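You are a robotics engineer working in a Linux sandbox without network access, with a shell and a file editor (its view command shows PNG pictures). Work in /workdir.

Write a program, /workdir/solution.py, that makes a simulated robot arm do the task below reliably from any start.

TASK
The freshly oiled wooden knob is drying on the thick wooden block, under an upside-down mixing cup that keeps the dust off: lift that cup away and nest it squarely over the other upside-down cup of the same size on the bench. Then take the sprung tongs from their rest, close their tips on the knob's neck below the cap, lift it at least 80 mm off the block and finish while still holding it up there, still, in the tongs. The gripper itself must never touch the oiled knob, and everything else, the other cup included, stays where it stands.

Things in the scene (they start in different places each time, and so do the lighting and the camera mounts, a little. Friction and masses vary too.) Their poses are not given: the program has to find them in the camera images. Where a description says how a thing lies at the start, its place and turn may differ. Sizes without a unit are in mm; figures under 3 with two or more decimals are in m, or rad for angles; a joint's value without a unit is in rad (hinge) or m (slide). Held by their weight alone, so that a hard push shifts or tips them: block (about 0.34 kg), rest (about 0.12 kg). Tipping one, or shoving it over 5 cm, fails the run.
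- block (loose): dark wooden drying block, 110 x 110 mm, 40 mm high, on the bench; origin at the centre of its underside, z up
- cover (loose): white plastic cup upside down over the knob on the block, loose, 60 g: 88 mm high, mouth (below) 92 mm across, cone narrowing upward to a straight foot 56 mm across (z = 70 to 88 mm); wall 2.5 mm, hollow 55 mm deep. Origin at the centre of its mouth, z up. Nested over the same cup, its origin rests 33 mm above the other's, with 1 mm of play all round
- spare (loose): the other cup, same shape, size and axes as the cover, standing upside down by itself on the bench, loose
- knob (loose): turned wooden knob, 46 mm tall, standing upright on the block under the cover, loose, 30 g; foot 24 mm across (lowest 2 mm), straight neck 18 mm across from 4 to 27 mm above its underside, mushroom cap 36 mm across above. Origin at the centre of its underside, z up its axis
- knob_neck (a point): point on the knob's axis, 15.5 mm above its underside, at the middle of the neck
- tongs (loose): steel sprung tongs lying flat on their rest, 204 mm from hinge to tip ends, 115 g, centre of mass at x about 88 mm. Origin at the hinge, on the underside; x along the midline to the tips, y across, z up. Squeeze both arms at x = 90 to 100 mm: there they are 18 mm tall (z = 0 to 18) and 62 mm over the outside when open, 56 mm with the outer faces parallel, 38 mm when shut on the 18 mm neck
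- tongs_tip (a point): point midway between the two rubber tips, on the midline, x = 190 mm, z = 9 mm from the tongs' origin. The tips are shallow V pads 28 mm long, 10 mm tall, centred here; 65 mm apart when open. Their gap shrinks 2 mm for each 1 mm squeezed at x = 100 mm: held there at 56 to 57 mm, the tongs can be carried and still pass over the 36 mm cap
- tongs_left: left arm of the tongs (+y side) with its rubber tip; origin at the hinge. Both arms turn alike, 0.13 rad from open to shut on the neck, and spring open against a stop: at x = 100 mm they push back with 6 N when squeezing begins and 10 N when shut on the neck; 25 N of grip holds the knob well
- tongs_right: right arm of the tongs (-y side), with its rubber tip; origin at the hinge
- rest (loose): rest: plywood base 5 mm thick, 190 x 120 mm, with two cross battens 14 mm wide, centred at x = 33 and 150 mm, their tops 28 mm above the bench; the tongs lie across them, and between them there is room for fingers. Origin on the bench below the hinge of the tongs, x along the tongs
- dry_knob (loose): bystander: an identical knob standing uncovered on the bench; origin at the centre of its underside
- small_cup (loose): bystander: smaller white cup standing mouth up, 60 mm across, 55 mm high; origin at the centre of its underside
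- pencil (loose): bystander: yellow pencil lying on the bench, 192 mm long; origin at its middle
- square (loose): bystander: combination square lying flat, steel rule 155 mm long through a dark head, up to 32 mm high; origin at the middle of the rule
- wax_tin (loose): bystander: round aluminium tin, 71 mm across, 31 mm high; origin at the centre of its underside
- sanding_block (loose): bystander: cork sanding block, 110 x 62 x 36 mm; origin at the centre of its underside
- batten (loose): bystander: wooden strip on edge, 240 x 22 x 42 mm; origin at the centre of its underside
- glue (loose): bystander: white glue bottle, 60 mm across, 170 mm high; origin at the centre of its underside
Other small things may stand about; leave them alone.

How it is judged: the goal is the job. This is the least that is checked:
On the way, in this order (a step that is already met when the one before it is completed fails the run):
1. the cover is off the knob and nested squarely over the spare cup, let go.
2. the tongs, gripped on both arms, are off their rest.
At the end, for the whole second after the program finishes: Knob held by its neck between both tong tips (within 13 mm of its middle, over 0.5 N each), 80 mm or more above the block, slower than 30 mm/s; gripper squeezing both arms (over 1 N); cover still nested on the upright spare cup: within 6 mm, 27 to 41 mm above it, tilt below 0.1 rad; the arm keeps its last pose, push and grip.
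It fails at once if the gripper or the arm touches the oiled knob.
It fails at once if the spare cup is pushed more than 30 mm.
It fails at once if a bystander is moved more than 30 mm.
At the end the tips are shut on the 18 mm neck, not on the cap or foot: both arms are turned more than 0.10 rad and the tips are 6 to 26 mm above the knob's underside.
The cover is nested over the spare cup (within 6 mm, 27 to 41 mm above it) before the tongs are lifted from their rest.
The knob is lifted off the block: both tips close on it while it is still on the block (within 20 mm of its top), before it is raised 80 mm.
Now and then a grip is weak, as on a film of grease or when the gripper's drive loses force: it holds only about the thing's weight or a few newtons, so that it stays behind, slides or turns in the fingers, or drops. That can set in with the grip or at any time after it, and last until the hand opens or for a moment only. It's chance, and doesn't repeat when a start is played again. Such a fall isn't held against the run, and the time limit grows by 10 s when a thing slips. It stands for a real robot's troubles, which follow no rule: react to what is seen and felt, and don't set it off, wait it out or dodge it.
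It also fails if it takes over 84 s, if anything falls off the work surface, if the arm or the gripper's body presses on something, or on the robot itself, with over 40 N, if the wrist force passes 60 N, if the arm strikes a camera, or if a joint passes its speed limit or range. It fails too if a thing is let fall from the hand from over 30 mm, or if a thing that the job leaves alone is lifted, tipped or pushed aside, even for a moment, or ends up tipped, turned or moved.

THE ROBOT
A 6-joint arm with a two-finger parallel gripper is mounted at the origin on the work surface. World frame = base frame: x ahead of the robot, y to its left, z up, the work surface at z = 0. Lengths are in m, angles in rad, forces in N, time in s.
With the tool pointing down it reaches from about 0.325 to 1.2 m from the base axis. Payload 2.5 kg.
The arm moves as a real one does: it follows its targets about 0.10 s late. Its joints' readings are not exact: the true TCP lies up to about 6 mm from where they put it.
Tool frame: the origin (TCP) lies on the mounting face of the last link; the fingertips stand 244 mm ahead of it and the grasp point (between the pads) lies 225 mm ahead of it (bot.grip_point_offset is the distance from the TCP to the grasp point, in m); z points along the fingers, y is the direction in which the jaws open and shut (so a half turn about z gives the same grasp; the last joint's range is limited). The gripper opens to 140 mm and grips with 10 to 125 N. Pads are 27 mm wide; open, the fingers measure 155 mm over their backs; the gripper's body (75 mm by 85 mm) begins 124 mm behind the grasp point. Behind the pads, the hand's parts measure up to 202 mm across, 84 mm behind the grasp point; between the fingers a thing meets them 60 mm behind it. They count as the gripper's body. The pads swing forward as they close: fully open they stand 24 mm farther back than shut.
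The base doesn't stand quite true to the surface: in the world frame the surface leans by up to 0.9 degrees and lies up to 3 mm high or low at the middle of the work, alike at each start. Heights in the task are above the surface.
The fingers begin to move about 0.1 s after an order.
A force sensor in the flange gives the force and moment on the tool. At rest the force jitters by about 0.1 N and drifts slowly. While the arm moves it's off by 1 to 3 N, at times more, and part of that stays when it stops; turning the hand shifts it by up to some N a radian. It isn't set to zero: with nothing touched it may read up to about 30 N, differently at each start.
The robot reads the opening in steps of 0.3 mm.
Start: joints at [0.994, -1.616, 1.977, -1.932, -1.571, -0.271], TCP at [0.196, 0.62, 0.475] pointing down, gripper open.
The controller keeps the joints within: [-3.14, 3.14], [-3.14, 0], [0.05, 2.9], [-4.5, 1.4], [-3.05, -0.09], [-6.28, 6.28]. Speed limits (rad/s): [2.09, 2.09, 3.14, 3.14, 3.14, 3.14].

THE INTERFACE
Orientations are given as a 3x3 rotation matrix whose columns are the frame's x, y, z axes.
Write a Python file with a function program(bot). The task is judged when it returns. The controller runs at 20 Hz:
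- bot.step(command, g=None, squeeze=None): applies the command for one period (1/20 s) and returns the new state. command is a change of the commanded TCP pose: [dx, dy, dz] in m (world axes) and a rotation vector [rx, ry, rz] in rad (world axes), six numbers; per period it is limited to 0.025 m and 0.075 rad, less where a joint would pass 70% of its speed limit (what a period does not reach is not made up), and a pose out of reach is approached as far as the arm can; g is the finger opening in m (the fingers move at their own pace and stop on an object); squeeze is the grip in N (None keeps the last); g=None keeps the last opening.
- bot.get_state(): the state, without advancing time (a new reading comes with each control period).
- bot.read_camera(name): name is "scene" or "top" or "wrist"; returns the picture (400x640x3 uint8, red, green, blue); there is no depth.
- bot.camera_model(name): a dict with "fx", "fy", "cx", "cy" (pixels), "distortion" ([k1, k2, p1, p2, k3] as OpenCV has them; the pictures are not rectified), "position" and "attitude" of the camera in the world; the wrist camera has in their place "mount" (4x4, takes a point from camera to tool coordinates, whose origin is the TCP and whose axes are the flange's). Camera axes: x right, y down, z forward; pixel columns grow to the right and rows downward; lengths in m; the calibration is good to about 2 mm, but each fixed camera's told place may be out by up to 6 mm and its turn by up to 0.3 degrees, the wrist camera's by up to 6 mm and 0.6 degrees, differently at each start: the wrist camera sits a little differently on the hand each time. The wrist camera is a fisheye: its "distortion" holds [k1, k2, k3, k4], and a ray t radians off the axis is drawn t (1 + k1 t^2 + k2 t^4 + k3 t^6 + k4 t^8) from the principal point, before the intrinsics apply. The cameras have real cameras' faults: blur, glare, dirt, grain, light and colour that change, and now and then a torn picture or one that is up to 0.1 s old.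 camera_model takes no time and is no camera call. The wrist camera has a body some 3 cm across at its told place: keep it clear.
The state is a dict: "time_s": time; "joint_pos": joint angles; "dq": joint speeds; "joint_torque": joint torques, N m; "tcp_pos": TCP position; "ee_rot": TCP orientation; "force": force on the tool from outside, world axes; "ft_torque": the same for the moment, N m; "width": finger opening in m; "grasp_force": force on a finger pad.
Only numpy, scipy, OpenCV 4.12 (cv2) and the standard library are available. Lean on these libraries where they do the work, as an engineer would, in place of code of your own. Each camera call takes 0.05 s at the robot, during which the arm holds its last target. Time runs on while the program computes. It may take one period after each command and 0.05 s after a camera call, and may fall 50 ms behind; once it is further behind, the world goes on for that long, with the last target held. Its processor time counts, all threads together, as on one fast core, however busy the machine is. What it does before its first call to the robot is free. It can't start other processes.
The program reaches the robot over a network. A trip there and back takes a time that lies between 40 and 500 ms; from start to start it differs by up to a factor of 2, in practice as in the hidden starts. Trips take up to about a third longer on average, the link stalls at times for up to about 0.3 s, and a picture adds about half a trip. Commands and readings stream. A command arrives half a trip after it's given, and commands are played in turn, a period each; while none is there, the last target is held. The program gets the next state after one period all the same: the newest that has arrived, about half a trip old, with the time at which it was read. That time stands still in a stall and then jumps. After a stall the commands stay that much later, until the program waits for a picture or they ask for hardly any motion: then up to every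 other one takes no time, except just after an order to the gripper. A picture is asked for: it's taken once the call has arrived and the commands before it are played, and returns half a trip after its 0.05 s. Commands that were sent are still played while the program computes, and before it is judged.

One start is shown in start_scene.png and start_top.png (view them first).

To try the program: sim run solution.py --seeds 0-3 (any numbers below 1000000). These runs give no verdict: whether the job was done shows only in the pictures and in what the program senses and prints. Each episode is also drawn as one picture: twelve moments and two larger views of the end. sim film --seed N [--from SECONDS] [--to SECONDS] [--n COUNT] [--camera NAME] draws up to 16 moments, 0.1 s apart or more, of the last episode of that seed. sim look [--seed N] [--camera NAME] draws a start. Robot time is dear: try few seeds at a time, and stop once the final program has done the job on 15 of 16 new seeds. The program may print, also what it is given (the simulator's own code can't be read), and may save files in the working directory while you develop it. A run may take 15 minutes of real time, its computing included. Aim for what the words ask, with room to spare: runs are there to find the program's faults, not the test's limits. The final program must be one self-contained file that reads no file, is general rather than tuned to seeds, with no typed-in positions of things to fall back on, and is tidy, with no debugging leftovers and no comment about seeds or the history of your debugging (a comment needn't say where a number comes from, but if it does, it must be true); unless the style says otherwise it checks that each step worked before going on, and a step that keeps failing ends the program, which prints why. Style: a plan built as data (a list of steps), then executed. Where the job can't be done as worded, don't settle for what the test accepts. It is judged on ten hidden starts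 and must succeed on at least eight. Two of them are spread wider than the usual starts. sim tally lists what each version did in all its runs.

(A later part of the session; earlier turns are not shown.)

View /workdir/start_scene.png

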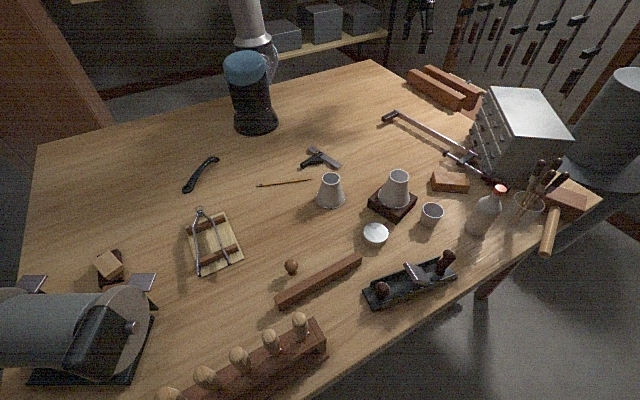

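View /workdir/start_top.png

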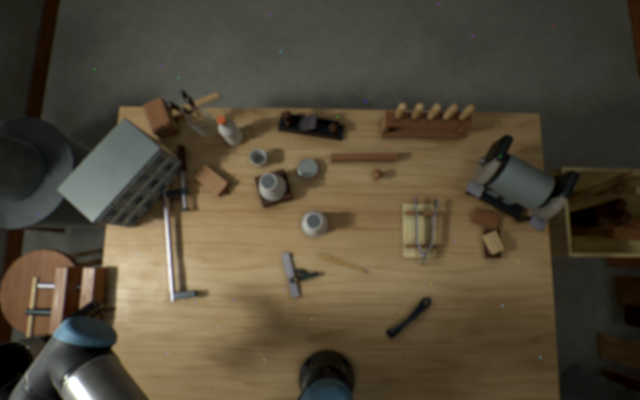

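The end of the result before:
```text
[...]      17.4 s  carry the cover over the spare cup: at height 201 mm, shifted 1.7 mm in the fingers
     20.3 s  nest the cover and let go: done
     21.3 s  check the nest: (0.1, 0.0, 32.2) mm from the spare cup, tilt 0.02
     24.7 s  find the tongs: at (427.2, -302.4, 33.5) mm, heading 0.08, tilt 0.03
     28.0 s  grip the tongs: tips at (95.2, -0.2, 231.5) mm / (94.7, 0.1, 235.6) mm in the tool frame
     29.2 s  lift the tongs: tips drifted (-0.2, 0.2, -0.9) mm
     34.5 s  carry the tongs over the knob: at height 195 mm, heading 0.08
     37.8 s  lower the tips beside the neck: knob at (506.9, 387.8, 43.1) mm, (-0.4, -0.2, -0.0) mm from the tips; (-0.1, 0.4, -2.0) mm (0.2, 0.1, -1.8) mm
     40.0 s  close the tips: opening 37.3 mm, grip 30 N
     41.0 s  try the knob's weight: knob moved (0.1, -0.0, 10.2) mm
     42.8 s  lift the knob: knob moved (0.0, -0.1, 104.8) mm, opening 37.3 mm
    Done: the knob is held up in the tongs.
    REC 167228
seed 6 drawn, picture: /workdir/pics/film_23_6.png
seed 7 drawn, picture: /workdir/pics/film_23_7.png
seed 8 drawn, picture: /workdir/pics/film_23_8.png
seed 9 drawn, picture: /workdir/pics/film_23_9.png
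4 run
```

```bash
cd /workdir; cat > t11.py <<'E'
exec(open('lib.py').read()); exec(open('p_act.py').read())
o=[]
for s in (1,6,7,8,9):
    D,V=load(s); F=[v for v in V if v.tool is None]; C=Clutter(F); g=Grid((.6,.05),.35,.55,.004)
    r=[]
    for z in (.045,.1,.134):
        P=np.dstack([g.places,np.full(g.places.shape[:2],z)]).reshape(-1,3); r.append(C.blocked(P).reshape(g.places.shape[:2]).T[::-1,::-1])
    o.append(np.hstack(r+[v.rectified(f,g,.1).T[::-1,::-1] for v,f in C.views])*255)
cv2.imwrite('m2.png',cv2.resize(np.vstack(o).astype('u1'),None,fx=1.4,fy=1.4))
D,V=load(6); print(len(V))
cv2.imwrite('m.png',np.hstack([draw(v,[],(245,0,405,400),2.2) for v in V[-5:]]))
E
python3 t11.py
```

View /workdir/m.png

View /workdir/m2.png

```text
25
```

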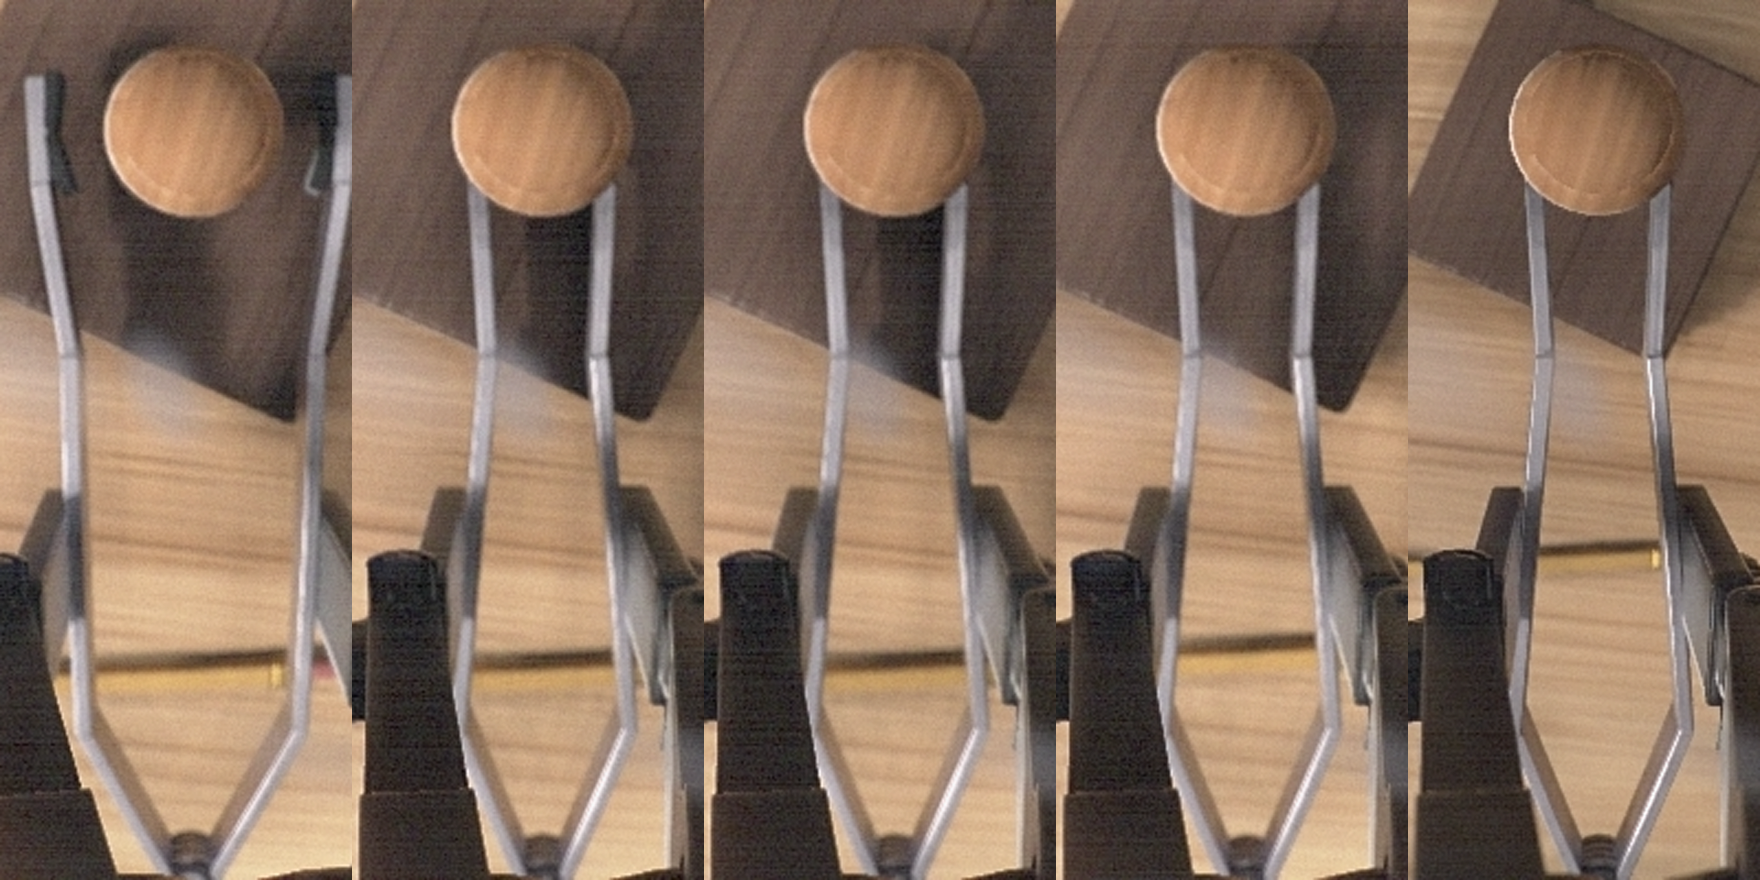

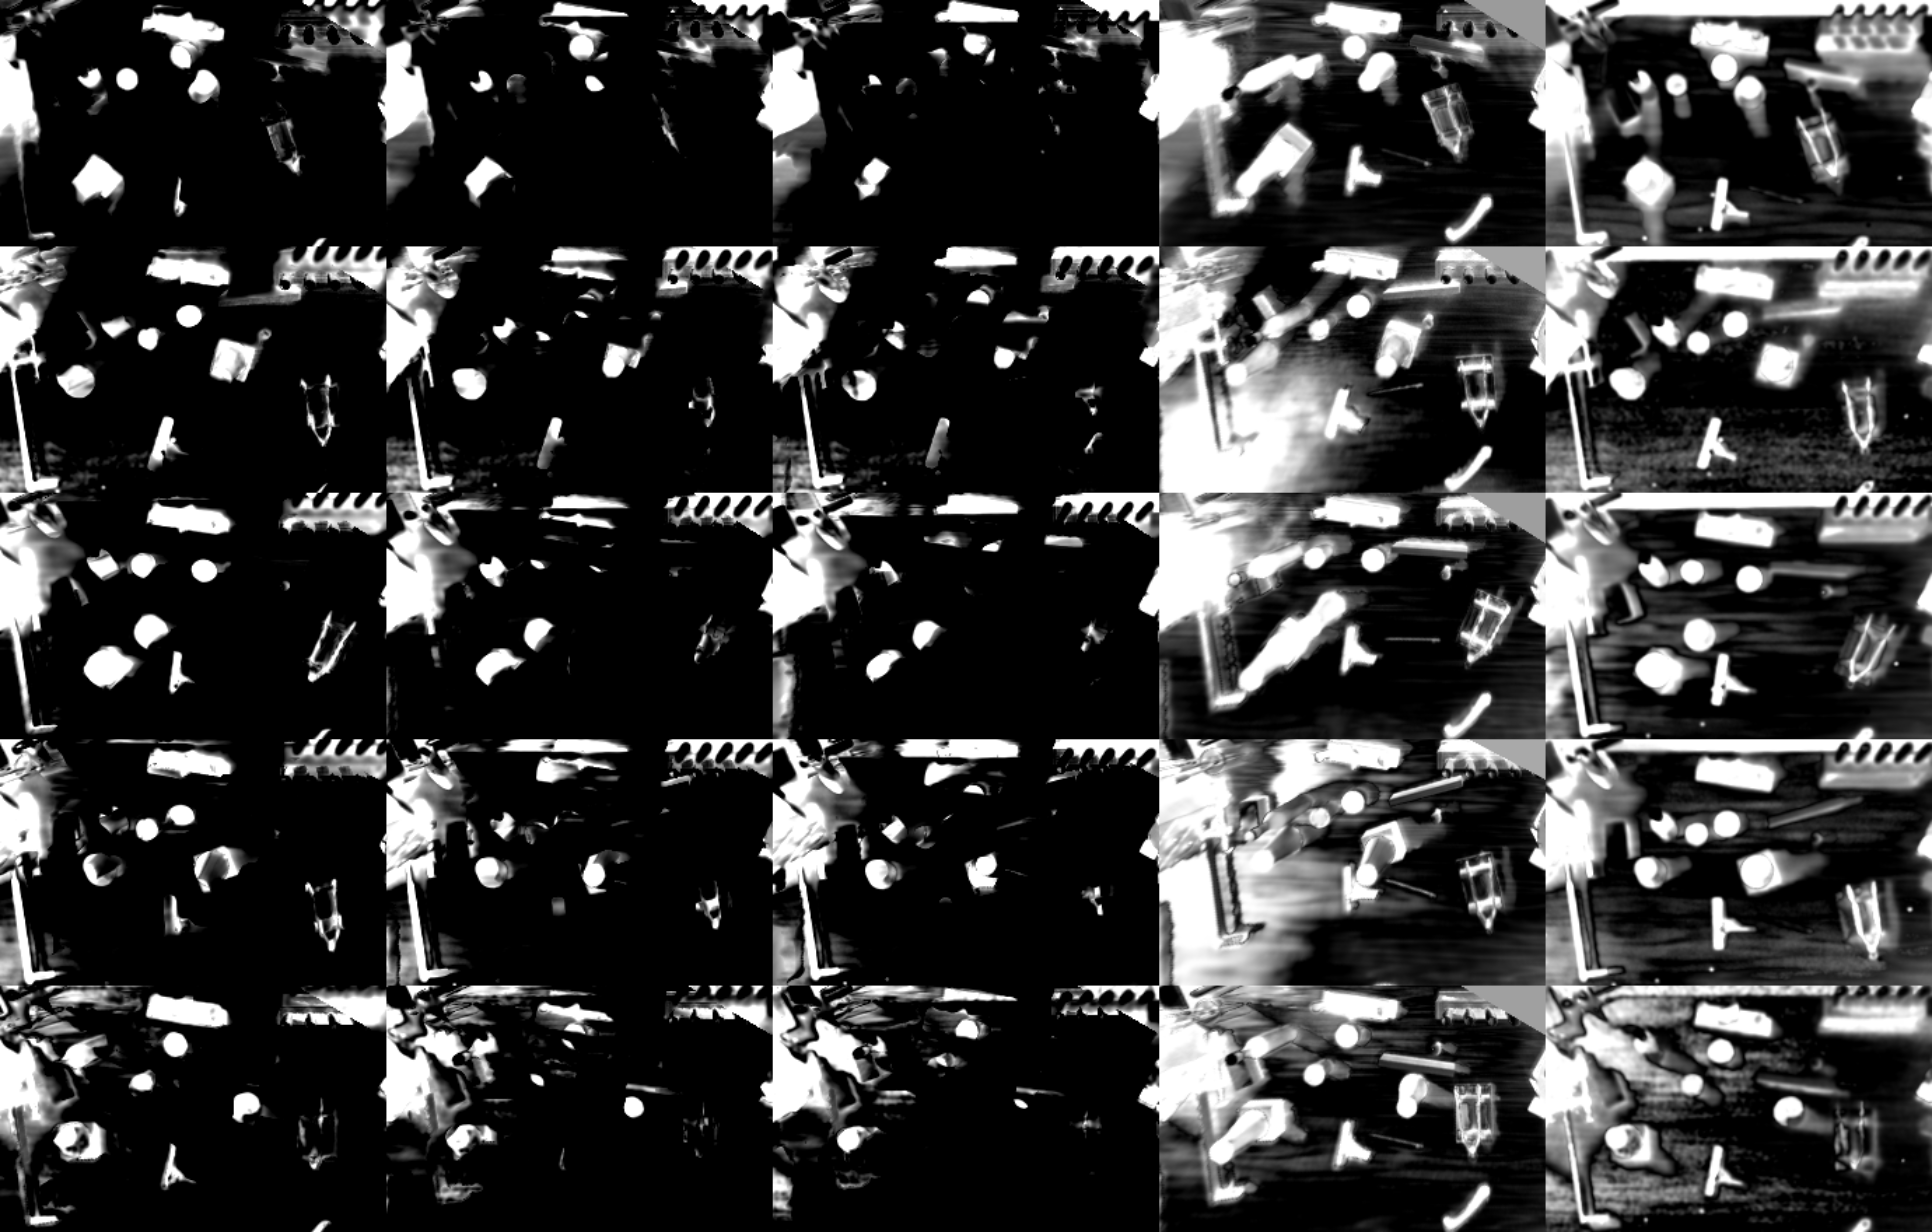

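```bash
cd /workdir; cat > t12.py <<'E'
exec(open('lib.py').read()); exec(open('p_act.py').read())
R={s:load(s) for s in (6,7,8,9)}
def mk(parts,ends_on=True):
  def tongs_outline(closing):
    strips, ends = [], []
    for side in (1, -1):
        arm = (TONGS_ARM @ turn(-closing * UP).T) * (1, side, 1)
        strips += [line("pale", arm[i], arm[i + 1], count) for i, count in parts]
        ends.append(line("pale", arm[-1] - (0, MM, 0), arm[-1] + (0, MM, 0), 5))
    return joined(strips)._replace(ridge=True), joined(ends)
  return tongs_outline
H=pose([-.095,0,.2384],DOWN)@pose(TONGS_GRIP,turn((0,.02,0)))@pose(-TONGS_GRIP)
for name,parts in (('all',((0,12),(1,24),(3,10),(4,8))),('notip',((0,12),(1,24),(3,10))),('rear',((0,12),(1,24))),('rear2',((0,24),(1,16),(3,6)))):
  tongs_outline=mk(parts); print(name)
  for s,(D,V) in R.items():
    out=[]
    for v in V:
        if v.tool is not None and abs(v.st['width']-.0563)<.001 and v.st['time_s']>22:
            P,su=fit_tongs([v],v.tool@H,[5*MM,2*MM,5*MM,.005,.05,.01],(.062-v.st['width'])/.19); Q=np.linalg.inv(v.tool)@P
            out.append([transform(Q,TONGS_TIP)[2]*1e3,transform(Q,TONGS_GRIP)[2]*1e3,su])
    out=np.array(out); print(s,out[:,0]-out[1,0],out[:,1]-out[1,1],out[:,2].min().round(2))
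for name,f in (('light',lambda v:v.light),('warm',lambda v:-v.pale),('mix',lambda v:v.light-2*v.pale),('r-b',lambda v:np.log(np.maximum(v.smooth[...,0]-v.smooth[...,2],0)+10))):
  print(name)
  for s,(D,V) in R.items():
    k=np.array({6:(624.8,-64,45.6),7:(453.4,306.8,42.4),8:(586.5,-7.4,46.6),9:(506.9,387.8,43.1)}[s])*1e-3
    out=[]
    for v,h in zip(V[-6:],(0,0,0,0,.01,.105)):
        v.warm=f(v); CAP_EDGE=circle('warm',CAP_RADIUS,CAP_WIDEST,48)
        p,su=fit_knob([v],k+h*UP,12); out.append([(p-k)[2]*1e3-h*1e3,su])
    print(s,np.array(out).T.ravel())
E
python3 t12.py
```

```text
all
6 [ 0.46  0.   -0.33 -3.28 -2.42 -2.23] [ 0.18  0.   -0.01 -0.62 -0.44 -0.59] 0.8
7 [ 0.21  0.   -1.47 -4.9  -4.58 -3.59] [ 0.11  0.   -0.42 -1.56 -1.39 -1.44] 0.78
8 [ 0.43  0.   -0.48 -0.96 -1.19 -1.58] [ 0.05  0.    0.06 -0.42 -0.57 -0.65] 0.7
9 [ 0.43  0.   -2.15 -2.   -2.92 -2.05] [ 0.07  0.   -0.04 -0.36 -0.65 -0.48] 0.79
notip
6 [ 1.02  0.   -0.54 -3.62 -2.59 -3.34] [ 0.33  0.   -0.01 -0.66 -0.41 -0.8 ] 0.95
7 [ 0.39  0.   -1.25 -4.53 -4.9  -4.19] [ 0.05  0.   -0.37 -1.37 -1.46 -1.51] 0.91
8 [-0.31  0.   -0.24 -1.28 -1.79 -1.47] [-0.1   0.    0.14 -0.48 -0.67 -0.6 ] 0.86
9 [-0.04  0.   -0.01 -3.37 -3.22 -2.16] [-0.05  0.    0.49 -0.66 -0.71 -0.51] 0.93
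rear
6 [ 1.38  0.   -2.05 -4.43 -4.34 -5.29] [ 0.34  0.   -0.31 -0.77 -0.68 -1.16] 0.92
7 [ 1.36  0.   -4.69 -5.73 -5.75 -4.84] [ 0.27  0.   -1.13 -1.61 -1.62 -1.65] 0.88
8 [-0.27  0.   -0.66 -1.84 -2.91 -1.26] [-0.08  0.    0.   -0.54 -0.9  -0.5 ] 0.83
9 [ 0.57  0.   -2.53 -2.45 -3.76 -3.34] [ 0.08  0.   -0.11 -0.52 -0.9  -0.79] 0.97
rear2
6 [ 1.59  0.   -1.91 -4.48 -4.33 -4.64] [ 0.45  0.   -0.31 -0.86 -0.74 -1.11] 0.92
7 [ 0.48  0.   -1.8  -3.77 -3.99 -3.16] [ 0.1   0.   -0.52 -1.17 -1.22 -1.28] 0.93
8 [-0.51  0.   -1.81 -2.82 -2.52 -2.81] [-0.14  0.   -0.22 -0.84 -0.87 -0.81] 0.89
9 [-0.8   0.   -0.21 -3.58 -3.79 -2.36] [-0.2   0.    0.42 -0.78 -0.88 -0.53] 0.95
light
6 [-0.14  0.01 -0.05 -0.3   0.9   0.82  0.71  0.77  0.81  0.81  0.83  0.6 ]
7 [ 0.41  0.03 -0.36 -0.38  0.87 -0.32  0.9   0.94  0.9   0.9   0.96  1.  ]
8 [ 0.63 -0.12 -0.36 -0.35 -1.36 -1.99  1.    1.    0.94  0.94  0.94  0.94]
9 [ 1.51 -0.03 -0.11 -0.11  0.09 -0.35  0.92  0.96  0.94  0.94  0.94  0.85]
warm
6 [-17.88 -12.61 -12.19 -12.52 -11.45 -10.55   0.88   0.9    0.85   0.92   0.88   0.94]
7 [-22.05 -15.39 -15.59 -14.94 -14.33 -13.87   0.83   0.88   0.73   0.81   0.81   0.88]
8 [-22.74 -16.68 -15.87  -3.24 -16.72 -15.53   1.     1.     0.96   0.58   0.96   1.  ]
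9 [-20.85 -15.23  -6.22  -6.26 -14.3  -13.78   1.     1.     0.69   0.75   0.9    0.98]
mix
6 [-8.11  0.21 -0.58 -0.34 -0.48 -6.06  0.79  0.69  0.73  0.79  0.79  0.85]
7 [ 0.03 -0.09 -0.97 -0.98  0.46 -0.85  0.94  0.83  0.88  0.88  0.98  1.  ]
8 [-8.87 -1.7  -1.23 -1.27 -2.36 -9.97  0.71  0.69  0.79  0.79  0.77  0.62]
9 [ 0.35  0.01 -0.17 -0.12 -0.08 -5.7   0.92  0.94  0.9   0.9   0.88  0.62]
r-b
6 [-7.3  -2.87 -2.49 -2.11 -2.29 -6.89  0.81  0.71  0.9   0.81  0.88  0.77]
7 [-3.19 -6.17 -3.74 -2.8  -2.36 -3.41  0.92  0.69  0.73  0.77  0.79  0.56]
8 [ -8.83  -5.8   -3.27  -3.03  -6.35 -10.4    0.79   0.62   0.69   0.73   0.69   0.62]
9 [-1.26  0.18 -5.11 -3.99 -4.11 -4.05  0.88  0.71  0.79  0.79  0.75  0.6 ]
```

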